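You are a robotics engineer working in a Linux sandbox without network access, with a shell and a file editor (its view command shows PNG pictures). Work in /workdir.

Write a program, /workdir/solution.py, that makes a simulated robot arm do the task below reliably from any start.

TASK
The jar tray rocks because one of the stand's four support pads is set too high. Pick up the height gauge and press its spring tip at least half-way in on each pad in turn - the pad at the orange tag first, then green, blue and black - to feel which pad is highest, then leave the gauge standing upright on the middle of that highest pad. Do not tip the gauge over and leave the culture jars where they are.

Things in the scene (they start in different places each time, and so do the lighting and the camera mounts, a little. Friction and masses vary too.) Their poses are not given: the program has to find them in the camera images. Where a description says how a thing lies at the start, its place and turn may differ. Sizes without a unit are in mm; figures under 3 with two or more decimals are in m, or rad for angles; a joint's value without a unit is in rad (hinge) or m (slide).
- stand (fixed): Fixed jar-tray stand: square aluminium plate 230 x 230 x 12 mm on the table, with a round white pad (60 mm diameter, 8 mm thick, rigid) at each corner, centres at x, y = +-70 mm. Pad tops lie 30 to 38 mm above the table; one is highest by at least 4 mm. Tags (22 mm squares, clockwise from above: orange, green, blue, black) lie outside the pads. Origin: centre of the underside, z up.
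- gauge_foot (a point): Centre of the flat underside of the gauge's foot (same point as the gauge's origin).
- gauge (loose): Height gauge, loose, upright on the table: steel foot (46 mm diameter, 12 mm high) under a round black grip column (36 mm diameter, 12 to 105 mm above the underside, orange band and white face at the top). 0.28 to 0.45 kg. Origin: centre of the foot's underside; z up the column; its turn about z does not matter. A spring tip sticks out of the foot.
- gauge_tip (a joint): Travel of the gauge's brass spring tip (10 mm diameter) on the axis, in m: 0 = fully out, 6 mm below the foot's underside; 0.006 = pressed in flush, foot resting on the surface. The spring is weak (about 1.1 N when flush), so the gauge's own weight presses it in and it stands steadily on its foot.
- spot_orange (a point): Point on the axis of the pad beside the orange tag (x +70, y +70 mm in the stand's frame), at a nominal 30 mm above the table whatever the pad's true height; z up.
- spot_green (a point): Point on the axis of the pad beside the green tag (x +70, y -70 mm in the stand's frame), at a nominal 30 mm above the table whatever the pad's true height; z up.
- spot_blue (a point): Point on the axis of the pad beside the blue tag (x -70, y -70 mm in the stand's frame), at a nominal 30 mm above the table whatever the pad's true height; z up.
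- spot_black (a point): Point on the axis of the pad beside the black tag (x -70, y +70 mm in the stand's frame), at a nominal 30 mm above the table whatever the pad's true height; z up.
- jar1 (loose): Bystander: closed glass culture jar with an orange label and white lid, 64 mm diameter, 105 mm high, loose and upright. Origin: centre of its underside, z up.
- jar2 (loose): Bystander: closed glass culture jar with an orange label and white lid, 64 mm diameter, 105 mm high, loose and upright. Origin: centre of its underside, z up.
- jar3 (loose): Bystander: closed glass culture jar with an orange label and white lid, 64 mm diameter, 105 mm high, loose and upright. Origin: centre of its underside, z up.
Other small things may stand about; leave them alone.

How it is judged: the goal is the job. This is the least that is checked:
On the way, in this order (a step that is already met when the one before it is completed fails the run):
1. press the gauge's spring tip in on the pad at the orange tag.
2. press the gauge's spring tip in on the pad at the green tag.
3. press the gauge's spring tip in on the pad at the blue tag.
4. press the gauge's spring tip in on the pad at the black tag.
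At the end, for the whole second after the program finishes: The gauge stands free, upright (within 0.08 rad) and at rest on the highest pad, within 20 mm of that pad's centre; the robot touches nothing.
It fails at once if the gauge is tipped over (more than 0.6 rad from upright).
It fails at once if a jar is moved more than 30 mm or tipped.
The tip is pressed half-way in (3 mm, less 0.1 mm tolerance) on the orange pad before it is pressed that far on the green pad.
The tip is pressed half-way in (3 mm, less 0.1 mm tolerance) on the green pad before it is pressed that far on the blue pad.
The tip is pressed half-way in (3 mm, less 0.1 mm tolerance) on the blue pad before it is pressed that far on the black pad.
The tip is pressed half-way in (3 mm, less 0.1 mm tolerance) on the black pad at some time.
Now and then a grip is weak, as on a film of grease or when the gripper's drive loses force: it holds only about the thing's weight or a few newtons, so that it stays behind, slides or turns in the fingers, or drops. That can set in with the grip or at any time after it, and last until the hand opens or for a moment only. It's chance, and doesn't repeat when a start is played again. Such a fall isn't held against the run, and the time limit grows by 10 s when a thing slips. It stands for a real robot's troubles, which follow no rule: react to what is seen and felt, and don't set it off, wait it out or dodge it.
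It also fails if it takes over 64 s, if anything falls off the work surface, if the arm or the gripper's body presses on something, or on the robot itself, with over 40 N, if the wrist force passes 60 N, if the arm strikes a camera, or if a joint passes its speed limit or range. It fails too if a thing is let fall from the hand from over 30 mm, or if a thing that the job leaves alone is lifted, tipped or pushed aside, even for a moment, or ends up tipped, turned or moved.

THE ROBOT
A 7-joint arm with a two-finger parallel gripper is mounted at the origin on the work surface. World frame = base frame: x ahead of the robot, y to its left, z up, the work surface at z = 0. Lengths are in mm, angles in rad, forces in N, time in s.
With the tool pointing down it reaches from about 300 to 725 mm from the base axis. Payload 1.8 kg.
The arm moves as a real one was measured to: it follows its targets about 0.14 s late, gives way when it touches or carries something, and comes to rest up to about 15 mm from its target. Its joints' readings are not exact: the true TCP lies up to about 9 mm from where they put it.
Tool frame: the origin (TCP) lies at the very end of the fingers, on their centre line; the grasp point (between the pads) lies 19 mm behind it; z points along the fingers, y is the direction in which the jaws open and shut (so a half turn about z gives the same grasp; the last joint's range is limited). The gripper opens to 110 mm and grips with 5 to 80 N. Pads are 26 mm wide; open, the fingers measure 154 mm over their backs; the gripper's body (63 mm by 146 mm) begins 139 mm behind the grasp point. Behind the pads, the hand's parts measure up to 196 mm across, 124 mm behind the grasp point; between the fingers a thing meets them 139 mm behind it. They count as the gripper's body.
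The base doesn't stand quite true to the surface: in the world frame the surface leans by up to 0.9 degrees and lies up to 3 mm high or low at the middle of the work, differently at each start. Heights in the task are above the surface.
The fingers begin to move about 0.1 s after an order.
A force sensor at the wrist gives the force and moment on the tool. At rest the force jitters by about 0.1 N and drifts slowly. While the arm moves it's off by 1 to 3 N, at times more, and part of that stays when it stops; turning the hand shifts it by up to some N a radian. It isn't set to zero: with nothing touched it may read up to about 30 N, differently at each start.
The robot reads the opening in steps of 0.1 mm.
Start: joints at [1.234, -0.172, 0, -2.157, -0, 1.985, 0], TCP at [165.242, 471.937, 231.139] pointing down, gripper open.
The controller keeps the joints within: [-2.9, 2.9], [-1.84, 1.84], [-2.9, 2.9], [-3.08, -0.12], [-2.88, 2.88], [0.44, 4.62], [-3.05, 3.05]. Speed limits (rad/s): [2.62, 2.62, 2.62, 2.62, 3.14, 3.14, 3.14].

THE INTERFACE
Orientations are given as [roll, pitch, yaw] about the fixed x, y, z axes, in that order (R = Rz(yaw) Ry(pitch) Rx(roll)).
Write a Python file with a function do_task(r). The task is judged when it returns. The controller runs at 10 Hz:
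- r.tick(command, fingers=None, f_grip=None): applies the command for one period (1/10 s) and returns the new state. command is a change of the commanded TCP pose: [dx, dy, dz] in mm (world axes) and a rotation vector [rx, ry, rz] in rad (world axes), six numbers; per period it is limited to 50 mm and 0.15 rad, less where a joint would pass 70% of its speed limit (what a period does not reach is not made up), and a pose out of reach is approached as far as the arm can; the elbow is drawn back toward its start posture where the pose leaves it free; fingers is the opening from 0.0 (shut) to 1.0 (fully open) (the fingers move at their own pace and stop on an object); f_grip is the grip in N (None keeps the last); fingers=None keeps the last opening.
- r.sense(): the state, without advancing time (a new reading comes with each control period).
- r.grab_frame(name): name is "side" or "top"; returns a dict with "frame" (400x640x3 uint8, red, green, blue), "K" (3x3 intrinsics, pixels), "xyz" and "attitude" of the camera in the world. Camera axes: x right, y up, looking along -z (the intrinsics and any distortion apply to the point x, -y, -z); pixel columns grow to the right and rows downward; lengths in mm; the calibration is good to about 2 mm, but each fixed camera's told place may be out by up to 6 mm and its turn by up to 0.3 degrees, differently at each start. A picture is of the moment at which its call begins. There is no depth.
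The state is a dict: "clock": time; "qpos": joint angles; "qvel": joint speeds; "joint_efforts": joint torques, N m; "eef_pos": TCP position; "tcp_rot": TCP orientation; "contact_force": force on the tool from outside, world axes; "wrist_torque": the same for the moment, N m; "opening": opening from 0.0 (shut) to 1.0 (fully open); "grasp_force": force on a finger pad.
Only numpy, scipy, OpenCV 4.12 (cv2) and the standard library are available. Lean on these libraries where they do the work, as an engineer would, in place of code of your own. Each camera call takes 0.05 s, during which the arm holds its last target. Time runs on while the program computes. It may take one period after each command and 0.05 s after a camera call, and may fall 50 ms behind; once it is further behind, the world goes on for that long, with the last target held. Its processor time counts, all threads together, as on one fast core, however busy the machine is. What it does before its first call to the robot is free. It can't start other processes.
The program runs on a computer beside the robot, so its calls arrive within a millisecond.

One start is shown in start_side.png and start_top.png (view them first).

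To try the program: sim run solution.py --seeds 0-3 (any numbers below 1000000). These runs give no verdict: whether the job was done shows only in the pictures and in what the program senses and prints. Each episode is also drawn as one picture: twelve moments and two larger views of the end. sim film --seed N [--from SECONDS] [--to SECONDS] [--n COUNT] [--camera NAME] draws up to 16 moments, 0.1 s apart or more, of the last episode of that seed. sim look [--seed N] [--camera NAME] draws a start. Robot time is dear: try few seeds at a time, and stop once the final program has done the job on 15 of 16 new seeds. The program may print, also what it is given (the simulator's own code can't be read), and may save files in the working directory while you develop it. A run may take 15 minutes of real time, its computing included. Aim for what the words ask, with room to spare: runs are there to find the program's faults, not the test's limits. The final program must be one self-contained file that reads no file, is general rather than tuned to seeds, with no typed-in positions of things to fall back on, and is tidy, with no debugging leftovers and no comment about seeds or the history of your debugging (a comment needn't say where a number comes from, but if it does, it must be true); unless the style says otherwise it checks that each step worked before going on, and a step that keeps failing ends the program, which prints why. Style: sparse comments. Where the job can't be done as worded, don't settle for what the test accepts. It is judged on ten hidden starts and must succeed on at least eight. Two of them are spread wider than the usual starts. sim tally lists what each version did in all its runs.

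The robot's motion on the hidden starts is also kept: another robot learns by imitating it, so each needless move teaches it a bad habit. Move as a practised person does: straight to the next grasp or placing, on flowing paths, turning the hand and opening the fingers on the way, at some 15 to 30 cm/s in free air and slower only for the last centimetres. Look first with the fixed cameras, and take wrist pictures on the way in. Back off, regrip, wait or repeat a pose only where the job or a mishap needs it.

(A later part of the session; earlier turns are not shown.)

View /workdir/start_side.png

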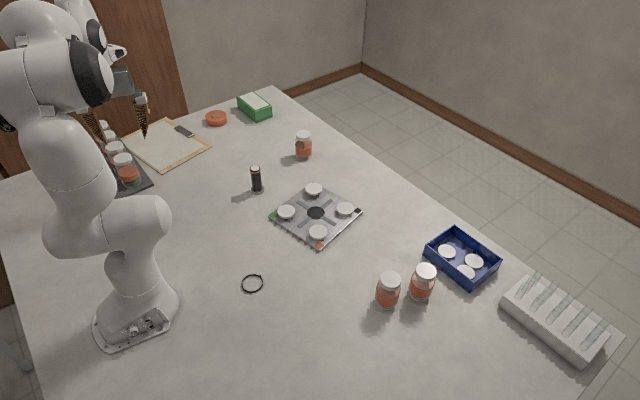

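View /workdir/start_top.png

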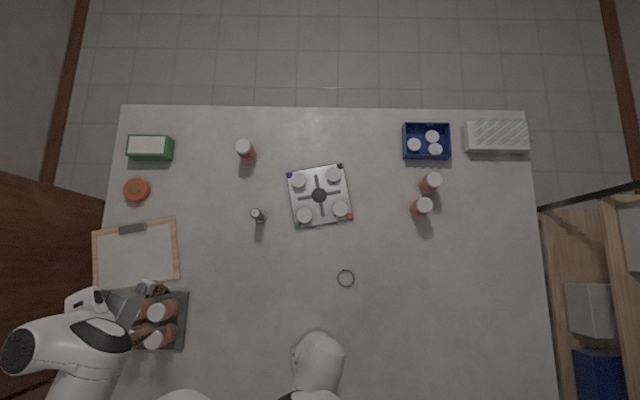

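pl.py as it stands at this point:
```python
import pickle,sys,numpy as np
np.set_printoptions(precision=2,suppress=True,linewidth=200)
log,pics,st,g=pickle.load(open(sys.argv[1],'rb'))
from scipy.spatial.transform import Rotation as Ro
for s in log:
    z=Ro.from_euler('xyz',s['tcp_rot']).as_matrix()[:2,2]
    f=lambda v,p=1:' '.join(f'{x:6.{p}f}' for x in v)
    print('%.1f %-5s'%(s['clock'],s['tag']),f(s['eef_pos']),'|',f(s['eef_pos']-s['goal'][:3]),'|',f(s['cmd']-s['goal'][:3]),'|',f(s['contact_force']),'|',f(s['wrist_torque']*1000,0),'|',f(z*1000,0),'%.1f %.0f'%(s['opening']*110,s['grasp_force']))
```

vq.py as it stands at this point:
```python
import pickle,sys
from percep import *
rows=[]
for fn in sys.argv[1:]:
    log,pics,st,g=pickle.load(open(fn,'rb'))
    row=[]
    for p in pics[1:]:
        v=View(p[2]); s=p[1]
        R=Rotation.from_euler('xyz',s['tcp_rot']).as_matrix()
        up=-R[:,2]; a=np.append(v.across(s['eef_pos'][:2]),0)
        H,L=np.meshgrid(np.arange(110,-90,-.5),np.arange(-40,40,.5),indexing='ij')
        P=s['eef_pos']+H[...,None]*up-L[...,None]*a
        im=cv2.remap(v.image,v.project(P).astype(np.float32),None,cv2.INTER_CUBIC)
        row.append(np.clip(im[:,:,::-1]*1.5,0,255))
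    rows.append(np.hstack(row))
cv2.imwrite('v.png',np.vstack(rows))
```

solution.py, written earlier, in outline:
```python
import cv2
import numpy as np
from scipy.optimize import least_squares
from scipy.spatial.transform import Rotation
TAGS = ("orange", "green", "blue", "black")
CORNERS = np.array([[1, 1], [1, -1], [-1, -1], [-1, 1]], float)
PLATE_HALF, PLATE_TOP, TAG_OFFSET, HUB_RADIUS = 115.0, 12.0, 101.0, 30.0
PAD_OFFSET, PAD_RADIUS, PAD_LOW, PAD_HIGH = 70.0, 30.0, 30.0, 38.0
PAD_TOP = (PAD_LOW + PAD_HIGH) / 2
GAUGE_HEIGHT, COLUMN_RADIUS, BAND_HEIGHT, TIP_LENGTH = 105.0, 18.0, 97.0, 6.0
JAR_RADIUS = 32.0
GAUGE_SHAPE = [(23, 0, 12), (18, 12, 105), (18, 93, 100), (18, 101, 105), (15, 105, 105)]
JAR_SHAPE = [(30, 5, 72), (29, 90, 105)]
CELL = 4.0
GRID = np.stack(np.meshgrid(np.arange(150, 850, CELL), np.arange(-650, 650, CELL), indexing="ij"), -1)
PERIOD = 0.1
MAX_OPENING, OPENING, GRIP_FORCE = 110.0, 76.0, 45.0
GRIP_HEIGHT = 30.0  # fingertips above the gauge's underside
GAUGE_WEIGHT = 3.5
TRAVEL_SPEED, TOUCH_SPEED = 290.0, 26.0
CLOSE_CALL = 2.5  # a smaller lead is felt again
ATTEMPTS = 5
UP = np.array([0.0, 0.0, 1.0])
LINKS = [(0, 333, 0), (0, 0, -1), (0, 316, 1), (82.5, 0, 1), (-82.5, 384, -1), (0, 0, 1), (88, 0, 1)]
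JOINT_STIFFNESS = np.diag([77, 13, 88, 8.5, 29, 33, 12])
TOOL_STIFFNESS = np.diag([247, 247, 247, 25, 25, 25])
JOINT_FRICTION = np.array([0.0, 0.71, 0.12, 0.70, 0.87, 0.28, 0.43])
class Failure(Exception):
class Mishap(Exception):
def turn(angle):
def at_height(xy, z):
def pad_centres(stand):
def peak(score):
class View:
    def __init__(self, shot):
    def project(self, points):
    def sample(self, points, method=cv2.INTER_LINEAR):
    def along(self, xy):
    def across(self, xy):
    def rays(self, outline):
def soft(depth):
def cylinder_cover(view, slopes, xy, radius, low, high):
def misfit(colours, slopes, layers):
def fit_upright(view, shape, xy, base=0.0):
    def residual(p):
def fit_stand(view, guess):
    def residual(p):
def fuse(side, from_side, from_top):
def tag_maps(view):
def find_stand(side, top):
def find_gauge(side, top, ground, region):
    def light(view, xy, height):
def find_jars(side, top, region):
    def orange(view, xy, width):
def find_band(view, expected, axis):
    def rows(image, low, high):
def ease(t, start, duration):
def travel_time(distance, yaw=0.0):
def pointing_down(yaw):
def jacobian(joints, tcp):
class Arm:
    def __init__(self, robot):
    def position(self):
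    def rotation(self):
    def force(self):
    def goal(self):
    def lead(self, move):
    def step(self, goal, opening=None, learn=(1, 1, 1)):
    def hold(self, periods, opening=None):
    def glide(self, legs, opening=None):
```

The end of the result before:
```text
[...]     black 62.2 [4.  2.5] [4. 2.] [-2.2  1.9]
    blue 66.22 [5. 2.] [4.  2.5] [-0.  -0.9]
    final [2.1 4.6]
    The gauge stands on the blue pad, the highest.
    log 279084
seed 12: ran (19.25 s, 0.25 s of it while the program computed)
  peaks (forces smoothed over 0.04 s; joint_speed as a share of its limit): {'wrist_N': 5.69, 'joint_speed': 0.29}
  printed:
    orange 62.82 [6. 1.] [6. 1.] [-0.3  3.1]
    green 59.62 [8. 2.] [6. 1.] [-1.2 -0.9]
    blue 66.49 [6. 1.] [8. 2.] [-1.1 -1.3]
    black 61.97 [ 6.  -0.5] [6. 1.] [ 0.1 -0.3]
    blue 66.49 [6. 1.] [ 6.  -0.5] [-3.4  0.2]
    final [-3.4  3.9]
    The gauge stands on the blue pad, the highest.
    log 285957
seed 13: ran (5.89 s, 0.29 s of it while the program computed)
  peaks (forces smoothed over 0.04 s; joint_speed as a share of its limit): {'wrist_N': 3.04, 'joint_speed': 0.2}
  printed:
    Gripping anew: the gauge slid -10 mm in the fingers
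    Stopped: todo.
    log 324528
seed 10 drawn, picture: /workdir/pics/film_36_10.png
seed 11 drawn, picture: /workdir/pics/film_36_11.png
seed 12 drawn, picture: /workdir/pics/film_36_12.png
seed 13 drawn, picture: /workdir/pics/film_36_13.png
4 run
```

```bash
cd /workdir; python3 pl.py data/r324528.pkl | tail -32| cut -c1-160; python3 pl.py data/r328153.pkl | sed -n '30,125p' | cut -c1-160
cat > vq.py <<'E'
import pickle,sys
from solution import *
rows=[]
for fn in sys.argv[1:]:
    log,pics,st,g=pickle.load(open(fn,'rb'))
    row=[]
    for n,s,f in pics[2:]:
        if n!='side': continue
        v=View(f)
        a=np.append(v.across(s['eef_pos'][:2]),0)
        H,L=np.meshgrid(np.arange(110,-100,-.8),np.arange(-50,50,.8),indexing='ij')
        P=s['eef_pos']+H[...,None]*UP-L[...,None]*a
        im=cv2.remap(v.image,v.project(P).astype(np.float32),None,cv2.INTER_CUBIC)
        im=np.clip(im[:,:,::-1]*1.4,0,255).astype(np.uint8)
        cv2.putText(im,'%.1f'%s['clock'],(2,14),0,.5,(255,0,0))
        row.append(im)
    while len(row)%13: row.append(0*im)
    for i in range(0,len(row),13): rows.append(np.hstack(row[i:i+13]))
cv2.imwrite('v.png',np.vstack(rows))
E
python3 vq.py data/r324528.pkl data/r328153.pkl data/r279084.pkl
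```

View /workdir/v.png

```text
1.4 pick_  276.2  425.0  230.5 |  -33.2   14.4   -0.5 |    8.0    5.8    0.9 |   -2.0   13.5    1.2 |    -51     81   -154 |     -1      4 76.0 0
1.5 pick_  301.1  417.4  230.6 |  -33.8   17.7   -0.4 |    8.2    5.3    1.1 |   -1.0   11.0    3.0 |    -38     58   -151 |      0      5 76.0 0
1.6 pick_  327.3  407.9  230.0 |  -33.8   19.4   -1.0 |    8.3    4.7    1.1 |   -0.9   12.1    3.2 |    -35     45   -165 |      2      5 76.0 0
1.7 pick_  354.4  396.1  229.4 |  -33.4   19.1   -1.6 |    7.4    4.8    1.0 |    0.3    9.6    3.3 |    -31     49   -156 |      5      3 76.0 0
1.8 pick_  381.9  382.6  229.3 |  -32.4   16.8   -1.8 |    5.7    6.3    0.8 |   -1.8    9.6    2.8 |    -67     23   -173 |      7     -1 76.0 0
1.9 pick_  408.6  369.2  229.5 |  -31.9   14.6   -1.5 |    5.8    5.9    0.9 |   -2.2    8.8    3.9 |    -67     34   -173 |      5     -2 76.0 0
2.0 pick_  434.7  356.5  229.9 |  -31.0   12.8   -1.2 |    5.7    5.7    0.9 |    0.5    7.7    1.4 |    -92     14   -176 |      3     -2 76.0 0
2.1 pick_  459.8  344.8  230.2 |  -30.1   11.4   -0.9 |    5.7    5.6    0.9 |    0.7    9.2    3.8 |    -92      4   -177 |      3     -1 76.0 0
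2.2 pick_  483.4  334.2  230.3 |  -28.9   10.3   -0.7 |    5.6    5.6    0.9 |   -2.1   10.6    2.6 |    -89      7   -180 |      2     -1 76.0 0
2.3 pick_  505.7  324.6  230.0 |  -27.3    9.6    1.9 |    5.6    5.7    0.9 |   -1.0    9.3    3.9 |    -86     -3   -185 |      2     -1 76.0 0
2.4 pick_  526.8  316.3  228.2 |  -24.6    9.1    6.9 |    6.4    6.1   -0.4 |   -2.7   10.9    4.2 |    -94     11   -181 |      4     -1 76.0 0
2.5 pick_  545.9  308.7  222.9 |  -21.3    8.3   12.2 |    6.4    6.0   -0.4 |   -0.2   11.2    4.8 |    -69    -35   -192 |      5     -0 76.0 0
2.6 pick_  561.5  300.6  213.7 |  -19.0    5.9   16.8 |    6.4    5.9   -0.4 |   -0.8   10.0    4.8 |    -98     11   -189 |      1     -3 76.0 0
2.7 pick_  575.4  293.7  201.0 |  -15.4    3.4   20.6 |    6.5    5.9   -0.5 |    0.7    9.7    4.3 |   -109    -25   -191 |     -2     -6 76.0 0
2.8 pick_  587.4  288.7  184.7 |  -10.6    1.5   22.8 |   -0.8    1.6   -2.1 |   -0.1   11.7    4.7 |    -49    -99   -190 |     -1     -8 76.0 0
2.9 pick_  595.9  284.8  165.8 |   -6.1   -0.7   23.7 |   -0.9    1.9   -1.9 |   -1.2   11.3    4.7 |    -92    -40   -190 |     -0     -7 76.0 0
3.0 pick_  601.5  282.3  146.1 |   -1.4   -2.8   24.2 |   -1.2    2.3   -1.6 |   -1.1    9.3    2.5 |   -108    -43   -192 |     -0     -7 76.0 0
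3.1 pick_  604.1  281.9  125.9 |    1.2   -3.3   24.0 |   -1.5    2.7   -1.2 |   -2.2   10.7    3.6 |    -96    -28   -200 |      0     -7 76.0 0
3.2 pick_  604.4  282.8  106.0 |    1.4   -2.4   22.8 |   -1.8    3.0   -0.9 |   -1.0   10.1    3.4 |    -71      3   -192 |     -0     -6 76.0 0
3.3 pick_  603.3  284.0   86.9 |    0.4   -1.1   20.6 |   -2.0    3.1   -0.5 |   -2.0    9.4    2.2 |    -43     26   -182 |     -1     -6 76.0 0
3.4 pick_  602.2  284.8   69.6 |   -0.7   -0.3   17.5 |   -2.2    3.2   -0.1 |   -1.7   10.3    1.4 |    -47     35   -185 |     -1     -6 76.0 0
3.5 pick_  601.4  284.9   54.7 |   -1.5   -0.2   13.6 |   -2.2    3.1    0.2 |   -2.4   12.2    2.7 |    -54     44   -194 |     -2     -6 76.0 0
3.6 pick_  601.0  284.7   42.7 |   -1.9   -0.4    9.0 |   -2.2    3.1    0.5 |   -0.7   11.5    2.4 |    -58     30   -186 |     -2     -5 76.0 0
3.7 pick_  600.8  284.6   34.2 |   -2.1   -0.6    4.0 |   -2.1    3.1    0.8 |   -1.4   10.4    1.4 |    -69     34   -192 |     -3     -4 76.0 0
3.8 pick_  600.9  284.8   29.5 |   -2.0   -0.3   -0.5 |   -1.9    3.1    1.1 |   -1.1   10.8    2.8 |    -77     25   -189 |     -4     -2 76.0 0
3.9 grip   601.0  285.4   28.3 |   -1.9    0.2   -1.7 |   -1.7    3.1    1.3 |   -1.3   10.6    3.0 |    -85     49   -197 |     -5      2 76.0 0
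4.0 grip   601.2  286.1   28.2 |   -1.7    1.0   -1.8 |   -1.8    3.1    1.4 |   -0.8   10.3    3.4 |    -80      5   -199 |     -5      5 50.1 0
4.1 grip   601.4  286.6   28.2 |   -1.5    1.5   -1.8 |   -1.8    3.1    1.4 |   -1.5    9.6    5.6 |   -542    119   -203 |     -5      7 33.4 45
4.2 grip   601.5  286.6   28.2 |   -1.4    1.4   -1.8 |   -1.8    3.1    1.4 |   -1.5    9.9    5.6 |   -501    156   -201 |     -6      9 33.4 45
4.3 carry  601.7  287.0   28.6 |   -1.2    1.9   -2.1 |   -3.6    2.3   20.5 |   -1.1   10.1    0.5 |   -247      1   -186 |     -6     12 33.6 16
4.4 carry  602.8  288.2   32.3 |   -0.1    3.1   -4.9 |    1.0    3.7   20.6 |   -1.0    9.1    1.4 |   -121     75   -202 |     -1     14 33.6 16
4.5 carry  603.6  289.1   39.6 |    0.7    4.0   -5.6 |    2.7    4.0   20.4 |   -1.9   10.1    1.6 |   -104    142   -191 |      4     10 33.6 16
3.4 pick_  556.0  402.4   29.2 |   -1.7   -0.5   -0.8 |   -2.6    3.1    1.4 |    1.5    7.8    3.5 |   -326    -60    167 |     -4     -1 76.0 0
3.5 grip   556.0  403.0   28.5 |   -1.6    0.0   -1.5 |   -2.5    3.1    1.7 |    1.6    8.0    5.1 |   -328    -56    161 |     -5      1 76.0 0
3.6 grip   556.2  403.7   28.5 |   -1.5    0.7   -1.5 |   -2.5    3.1    1.7 |    1.9    7.9    4.1 |   -322    -77    166 |     -5      4 50.1 0
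3.7 grip   556.6  404.3   28.6 |   -1.1    1.3   -1.4 |   -2.5    3.1    1.7 |    1.6    7.5    7.3 |   -576    -60    152 |     -5      7 33.4 45
3.8 grip   556.6  404.3   28.6 |   -1.1    1.3   -1.4 |   -2.5    3.1    1.7 |    1.8    7.0    7.8 |   -699    -52    161 |     -6      8 33.4 45
3.9 carry  556.7  404.5   29.0 |   -1.0    1.5   -2.1 |   -3.9    2.2   20.5 |    1.6    7.2    2.1 |   -451    -78    165 |     -7     10 33.4 45
4.0 carry  557.1  406.0   32.0 |   -0.6    3.1   -5.5 |    0.3    4.7   20.7 |    1.5    8.3    1.5 |   -359    -76    156 |     -4     14 33.4 45
4.1 carry  557.5  407.3   38.4 |   -0.2    4.4   -7.2 |    1.8    4.8   20.5 |    2.3    8.9    0.2 |   -323    -33    162 |     -1     12 33.4 45
4.3 carry  558.6  408.5   49.9 |    1.0    8.7   -2.1 |   -4.8   -2.3   21.4 |    0.5    9.0    1.9 |   -269     40    163 |      5      8 33.4 45
4.4 carry  559.2  407.1   56.7 |    1.8   12.8    2.1 |   -4.6   -2.8   19.9 |    1.0    8.2    1.3 |   -224    -19    167 |     10      8 33.4 45
4.5 carry  559.0  402.7   61.2 |    1.9   16.7    6.6 |   -4.8   -3.0   18.5 |    1.3    7.6    2.3 |   -183    -37    164 |     11      8 33.4 45
4.6 carry  557.6  394.0   62.3 |    0.9   18.8    7.7 |   -5.3   -3.1   17.6 |    1.3    8.1    2.4 |   -230      4    164 |      6      7 33.4 45
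4.7 carry  557.1  382.0   61.1 |    0.9   20.3    6.5 |   -5.7   -2.9   16.6 |    0.7    7.9    2.0 |   -238    -16    163 |      1      4 33.4 45
4.8 carry  557.7  367.6   58.8 |    2.1   21.7    4.2 |   -6.0   -2.9   15.9 |    1.2    9.0    1.4 |   -248    -45    159 |     -1      4 33.4 45
4.9 carry  558.4  351.3   56.6 |    3.4   23.5    2.1 |   -6.2   -2.9   15.4 |    2.5    8.9    1.9 |   -273    -83    149 |     -3      4 33.4 45
5.0 carry  558.5  333.7   55.3 |    4.3   26.1    0.7 |   -6.5   -2.7   15.2 |    2.6    8.4    0.8 |   -294    -96    145 |     -5      5 33.4 45
5.1 carry  557.9  314.8   54.8 |    4.4   29.3    0.2 |   -6.9   -2.5   15.0 |    2.2    7.1    1.2 |   -257    -80    144 |     -6      6 33.4 45
5.2 carry  556.9  293.9   54.9 |    4.3   32.2    0.3 |   -7.4   -2.4   14.9 |   -0.5    8.7    1.4 |   -246    -71    147 |     -6      6 33.4 45
5.3 carry  555.7  270.8   55.3 |    4.0   34.4    0.7 |   -7.7   -2.2   14.8 |    1.1    8.5    1.6 |   -250    -64    145 |     -6      6 33.4 45
5.4 carry  554.3  245.6   55.6 |    3.6   35.7    1.1 |   -8.1   -2.1   14.6 |    2.8    8.5    0.9 |   -260    -69    136 |     -5      6 33.4 45
5.5 carry  552.8  218.7   55.8 |    3.0   36.4    0.8 |   -8.4   -1.9   14.3 |    1.8    7.1    0.3 |   -287    -68    141 |     -5      6 33.4 45
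5.6 carry  551.0  190.7   56.1 |    2.2   36.7   -2.7 |   -8.6   -1.5   14.0 |    0.6    8.6    0.6 |   -316    -65    144 |     -5      6 33.4 45
5.7 carry  548.8  162.2   57.9 |    1.0   36.9   -8.0 |   -8.9   -1.6   14.7 |    2.4    9.0    1.0 |   -338    -64    142 |     -7      6 33.4 45
5.8 carry  547.5  133.5   62.8 |    0.9   37.2  -11.2 |   -8.9   -2.5   15.4 |    0.6    8.2   -0.5 |   -311      6    135 |     -6      5 33.4 45
5.9 carry  548.1  104.1   70.7 |    2.5   36.7  -10.4 |   -8.9   -3.0   15.6 |    3.3    8.1    1.0 |   -309    -71    132 |      2     -1 32.4 45
6.0 carry  547.6   75.2   79.7 |    3.0   36.3   -5.5 |   -9.2   -2.5   15.5 |    1.8    9.0    1.6 |   -311    -48    132 |      7     -6 32.4 45
6.1 carry  546.1   47.3   86.9 |    2.5   36.4    1.4 |   -9.0   -1.1   13.5 |    0.3    8.5    4.0 |   -252      0    117 |     11     -5 32.4 45
6.2 carry  541.9    9.3   90.6 |   -0.8   25.6    5.0 |   -9.0    0.7   12.5 |    0.3    6.6    1.0 |   -400     23    121 |     13     -3 32.4 45
6.3 carry  538.4  -12.3   89.4 |   -3.3   30.0    3.8 |   -8.5    3.3   11.4 |    1.9    7.2   -0.1 |   -258     31    128 |      9     -3 32.4 45
6.4 carry  535.4  -34.7   87.9 |   -5.4   32.2    2.3 |   -7.9    4.1   10.9 |    1.4    8.0    0.8 |   -271      6    125 |      5     -4 32.4 45
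6.5 carry  533.2  -57.9   87.8 |   -6.8   32.2    2.2 |    1.0    3.6    6.7 |    2.4    7.9    1.5 |   -347     12    113 |      5     -3 32.4 45
6.6 carry  532.0  -80.5   87.7 |   -7.2   30.9    2.1 |    8.0    2.5    3.8 |   -0.5    7.9    2.0 |   -362    109    114 |      6     -2 32.4 45
6.7 carry  533.6 -102.2   87.0 |   -4.9   28.6    1.4 |    8.6    2.0    4.3 |    2.7    6.8    2.5 |   -372     16    100 |      4     -3 32.4 45
6.8 carry  536.1 -122.3   85.8 |   -1.7   25.7    0.2 |    9.1    1.5    4.2 |    1.6    7.7    2.5 |   -378    -49    111 |      1     -5 32.4 45
6.9 carry  538.1 -140.6   84.4 |    0.7   22.2   -1.2 |    9.3    1.0    4.2 |    1.2    7.7    1.8 |   -387    -80    109 |     -2     -7 32.4 45
7.0 carry  538.8 -156.9   83.2 |    1.9   18.3   -2.4 |    9.2    0.6    4.4 |    1.6    8.0    0.9 |   -386    -77    110 |     -3     -8 32.4 45
7.1 carry  538.5 -171.0   82.6 |    1.9   14.0   -3.0 |    9.0    0.3    4.6 |    1.5    7.7    0.3 |   -385    -61    101 |     -5     -8 32.4 45
7.2 carry  537.7 -182.8   82.6 |    1.4    9.4   -2.9 |    8.7    0.1    4.9 |    1.9    6.6    0.8 |   -400    -39    109 |     -5     -8 32.4 45
7.3 carry  537.0 -191.7   83.1 |    0.9    4.9   -2.5 |    8.6    0.0    5.3 |    2.0    6.9    1.6 |   -433    -27    103 |     -5     -8 32.4 45
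7.4 press  536.7 -197.3   83.5 |    0.6    1.0    0.4 |    8.8   -0.1    4.2 |    1.2    7.7    2.2 |   -445    -33    111 |     -4     -8 32.4 45
7.5 press  535.8 -199.0   82.5 |   -0.2   -0.8    4.0 |    1.5    2.9    4.0 |    1.6    7.6    2.3 |   -422    -52    103 |     -5     -6 32.4 45
7.6 press  534.8 -198.3   80.3 |   -1.2   -0.1    5.0 |    0.6    3.6    4.1 |    1.5    8.0    2.0 |   -360    -48     99 |     -5     -3 32.4 45
7.7 press  533.6 -196.6   76.9 |   -2.5    1.6    4.2 |    0.8    3.7    4.1 |    1.3    7.7    2.0 |   -331    -19    108 |     -5     -1 32.4 45
7.8 press  532.6 -195.0   73.6 |   -3.5    3.2    3.5 |    1.3    3.5    4.1 |    1.7    8.5    1.6 |   -315    -13    107 |     -5      1 32.4 45
7.9 press  532.4 -194.3   70.8 |   -3.7    4.0    3.2 |    2.0    2.9    4.1 |    1.1    7.6    1.8 |   -323    -18     96 |     -4      2 32.4 45
8.0 press  532.8 -194.4   68.3 |   -3.2    3.8    3.4 |    2.7    2.2    4.1 |    1.2    7.6    1.5 |   -333    -32    102 |     -3      2 32.4 45
8.1 press  533.5 -195.1   65.8 |   -2.6    3.1    3.5 |    3.3    1.5    4.2 |    1.0    8.6    2.0 |   -343    -32    111 |     -2      2 32.4 45
8.2 press  533.9 -195.8   63.2 |   -2.1    2.4    3.5 |    3.8    0.9    4.2 |    0.8    8.1    1.8 |   -360    -24    113 |     -1      2 32.4 45
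8.3 press  534.3 -196.3   60.6 |   -1.7    1.9    3.5 |    4.2    0.4    4.3 |    1.4    7.9    3.0 |   -348     -0    109 |     -1      2 32.4 45
8.4 press  534.8 -196.7   58.2 |   -1.3    1.5    3.6 |    4.5    0.0    4.3 |    0.7    8.2    2.5 |   -339     19    106 |     -0      3 32.4 45
8.5 press  535.3 -196.9   56.1 |   -0.8    1.4    4.2 |    4.7   -0.3    4.4 |    1.8    7.7    2.6 |   -339     47    107 |      0      3 32.4 45
8.6 press  536.0 -196.8   55.3 |   -0.1    1.4    6.0 |    4.8   -0.6    4.4 |    0.7    8.1    5.5 |   -364    205     90 |      2      4 32.4 45
8.7 press  536.5 -196.8   55.3 |    0.4    1.4    7.2 |    4.8   -0.8    4.4 |    0.6    8.6    6.4 |   -255    355     85 |      4      5 32.4 45
8.9 carry  536.7 -196.8   55.3 |    0.7    1.4   -2.2 |    1.7    0.1   13.5 |    0.9    7.7    4.1 |   -445    197     88 |      5      6 32.4 45
9.0 carry  537.4 -196.8   56.4 |    1.3    1.4   -6.9 |    6.5   -3.2   14.3 |    0.3    8.0    1.8 |   -318     94     92 |      6      5 32.4 45
9.1 carry  539.1 -197.2   60.0 |    3.1    1.0  -10.3 |    6.4   -3.0   14.3 |    1.4    7.9    0.9 |   -351     38    105 |      3     -0 32.4 45
9.2 carry  541.6 -197.0   65.7 |    5.6    1.2  -10.4 |    6.1   -3.2   14.5 |    2.1    8.5    2.0 |   -328    -46    105 |      1     -4 32.4 45
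9.3 carry  544.0 -196.4   74.4 |   13.6   -2.4   -3.9 |   -2.7   -0.5   14.1 |    1.9    7.7    0.9 |   -330   -113    105 |      4     -6 32.4 45
9.4 carry  540.8 -195.1   77.9 |   20.1   -8.1   -0.4 |   -3.5   -0.6   13.7 |    1.8    6.8    2.2 |   -430   -214    106 |      6     -7 32.4 45
9.5 carry  531.2 -190.4   79.1 |   23.9  -13.2    0.8 |   -4.3   -0.5   13.6 |    1.9    6.6    1.8 |   -430   -123    107 |      1     -5 32.4 45
9.6 carry  518.2 -182.3   78.8 |   26.7  -16.6    0.5 |   -4.9   -0.3   13.4 |    1.8    8.0    1.8 |   -429   -112    108 |     -4     -3 32.4 45
9.7 carry  503.0 -171.4   78.1 |   28.3  -17.9   -0.2 |   -5.5   -0.2   13.1 |    1.4    7.2    1.3 |   -396   -115    107 |     -7     -1 32.4 45
9.8 carry  486.1 -158.8   77.6 |   27.6  -17.0   -0.7 |   -6.1   -0.2   12.8 |   -0.1    7.0    2.1 |   -346    -83    112 |     -9      1 32.4 45
9.9 carry  468.5 -145.8   77.6 |   24.0  -14.2   -0.6 |   -6.5   -0.2   12.6 |    2.4    7.8    1.2 |   -307    -36    106 |    -10      3 32.4 45
10.0 carry  451.7 -134.0   78.1 |   17.7  -10.0   -0.2 |   -6.9   -0.4   12.2 |   -0.8    9.2    0.5 |   -273     22    115 |    -10      4 32.4 45
10.1 carry  437.3 -124.4   78.7 |    9.3   -4.8    0.4 |   -7.0   -0.7   11.8 |   -0.5    7.7    1.9 |   -238     86    108 |     -8      4 32.4 45
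10.2 press  427.0 -117.9   79.2 |    0.3    0.7    3.4 |   -5.5   -1.5    9.6 |    0.1    9.0    1.8 |   -227    154    111 |     -4      4 32.4 45
10.3 press  422.1 -115.0   77.9 |   -4.6    3.6    6.6 |    0.0   -3.2    3.2 |    0.1    8.6    2.2 |   -232    176    111 |     -0      4 32.4 45
10.4 press  421.7 -114.9   74.5 |   -5.1    3.7    6.4 |    1.3   -3.6    3.1 |    2.1    8.1    1.3 |   -323     40    104 |      2      3 32.4 45
10.5 press  422.6 -115.7   70.9 |   -4.1    2.9    5.5 |    2.4   -4.0    3.0 |    1.6    7.2    1.4 |   -340    -18    102 |      4      2 32.4 45
10.6 press  423.4 -116.8   67.2 |   -3.3    1.8    4.3 |    3.3   -4.2    3.0 |    1.7    7.7    1.6 |   -318     -9    109 |      4      1 32.4 45
10.7 press  423.8 -117.8   63.9 |   -2.9    0.7    3.6 |    4.1   -4.2    2.9 |    1.1    7.7    2.5 |   -275     25    106 |      3      1 32.4 45
10.8 press  424.1 -118.5   62.1 |   -2.6    0.0    4.5 |    4.8   -4.0    2.9 |    0.8    8.7    8.1 |     16    466    104 |      4      1 32.4 45
10.9 press  424.5 -118.8   62.2 |   -2.2   -0.2    5.7 |    5.3   -3.8    2.9 |    0.7    8.7    6.6 |   -128    392    106 |      5      1 32.4 45
11.1 carry  424.8 -119.1   62.2 |   -1.9   -0.5   -1.6 |    1.8   -2.9   12.2 |    1.0    8.3    3.3 |   -266    118     93 |      6      1 32.4 45
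11.2 carry  425.6 -119.6   63.1 |   -1.1   -1.0   -5.2 |    7.3   -5.3   12.8 |    0.9    8.0    2.0 |   -323    113    106 |      7      1 32.4 45
11.3 carry  427.7 -120.1   66.4 |    0.9   -1.5   -7.5 |    7.1   -6.0   12.9 |    1.3    7.9    1.3 |   -352     49     96 |      5      1 32.4 45
11.4 carry  430.6 -120.1   70.8 |    3.9   -1.6   -7.6 |    6.7   -6.4   13.1 |    1.4    7.3    1.9 |   -353    -38     98 |      3      1 32.4 45
11.5 carry  434.0 -119.3   76.5 |    3.1   -6.4   -3.7 |   11.8   -6.1    6.4 |    1.9    7.7    1.1 |   -404    -64    110 |      2      0 32.4 45
11.6 carry  436.4 -117.0   79.0 |   -1.7  -13.8   -1.2 |   12.5   -4.5    5.4 |    1.7    7.2    2.1 |   -432     42    105 |      1     -0 32.4 45
11.7 carry  440.6 -112.1   80.9 |   -7.3  -22.3    0.7 |   11.8   -4.2    5.6 |    0.2    6.9    1.7 |   -462     79    101 |      1     -2 32.4 45
11.8 carry  447.4 -103.3   81.9 |  -12.2  -29.4    1.7 |   11.3   -3.5    5.6 |    0.5    6.8    1.6 |   -494     83     97 |      2     -5 32.4 45
11.9 carry  457.0  -89.7   82.3 |  -15.2  -32.8    2.1 |   10.9   -2.3    5.5 |    0.4    6.9    1.7 |   -457     62    102 |      3     -6 32.4 45
12.0 carry  468.6  -72.2   82.3 |  -15.7  -31.7    2.1 |   10.7   -0.9    5.4 |    2.0    7.6    0.4 |   -373     16     96 |      4     -6 32.4 45
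12.1 carry  480.9  -53.0   82.0 |  -14.1  -27.1    1.9 |   10.5    0.4    5.3 |    1.9    8.6    1.5 |   -282    -27     99 |      4     -6 32.4 45
12.2 carry  492.4  -34.9   81.5 |  -10.8  -20.2    1.3 |   10.2    0.8    5.2 |    3.2    6.9    1.8 |   -208    -72    108 |      4     -4 32.4 45
12.3 carry  502.0  -19.8   80.6 |   -6.3  -12.0    0.5 |    9.9    0.5    5.1 |    1.5    7.8    1.3 |   -171   -104     97 |      3     -2 32.4 45
12.4 press  509.1   -9.3   79.4 |   -0.6   -3.4    1.7 |   10.2   -0.1    3.5 |    2.1    9.1    2.5 |   -150   -239    104 |      2     -0 32.4 45
12.5 press  511.6   -4.0   76.6 |    1.9    1.8    3.9 |    1.2   -0.9    3.4 |    2.1    8.0    2.3 |   -200   -223    103 |     -1      1 32.4 45
12.6 press  509.9   -2.8   72.8 |    0.2    3.0    3.7 |    0.3   -1.4    3.4 |    1.4    8.6    1.4 |   -277    -43    107 |     -5      1 32.4 45
12.7 press  507.9   -3.2   69.3 |   -1.8    2.7    2.9 |    0.3   -2.0    3.4 |    1.8    8.0    1.7 |   -322    -21    116 |     -6      1 32.4 45
12.8 press  506.6   -4.0   66.5 |   -3.2    1.9    2.7 |    0.6   -2.5    3.4 |    2.1    8.1    1.7 |   -327    -17    108 |     -6      1 32.4 45
12.9 press  506.2   -5.0   64.2 |   -3.6    0.8    3.0 |    1.2   -2.9    3.3 |    2.2    7.8    2.2 |   -333    -22    106 |     -5      0 32.4 45
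13.0 press  506.5   -5.9   62.1 |   -3.2   -0.1    3.4 |    1.9   -3.1    3.3 |    1.8    8.3    1.6 |   -339    -14     99 |     -4      0 32.4 45
13.1 press  507.2   -6.5   60.0 |   -2.5   -0.7    3.9 |    2.5   -3.1    3.3 |    1.4    8.0    2.3 |   -339      5     99 |     -3      0 32.4 45
13.2 press  508.0   -6.7   57.8 |   -1.7   -0.8    4.4 |    3.0   -2.9    3.4 |    1.0    8.1    2.7 |   -346     36     95 |     -2      0 32.4 45
```

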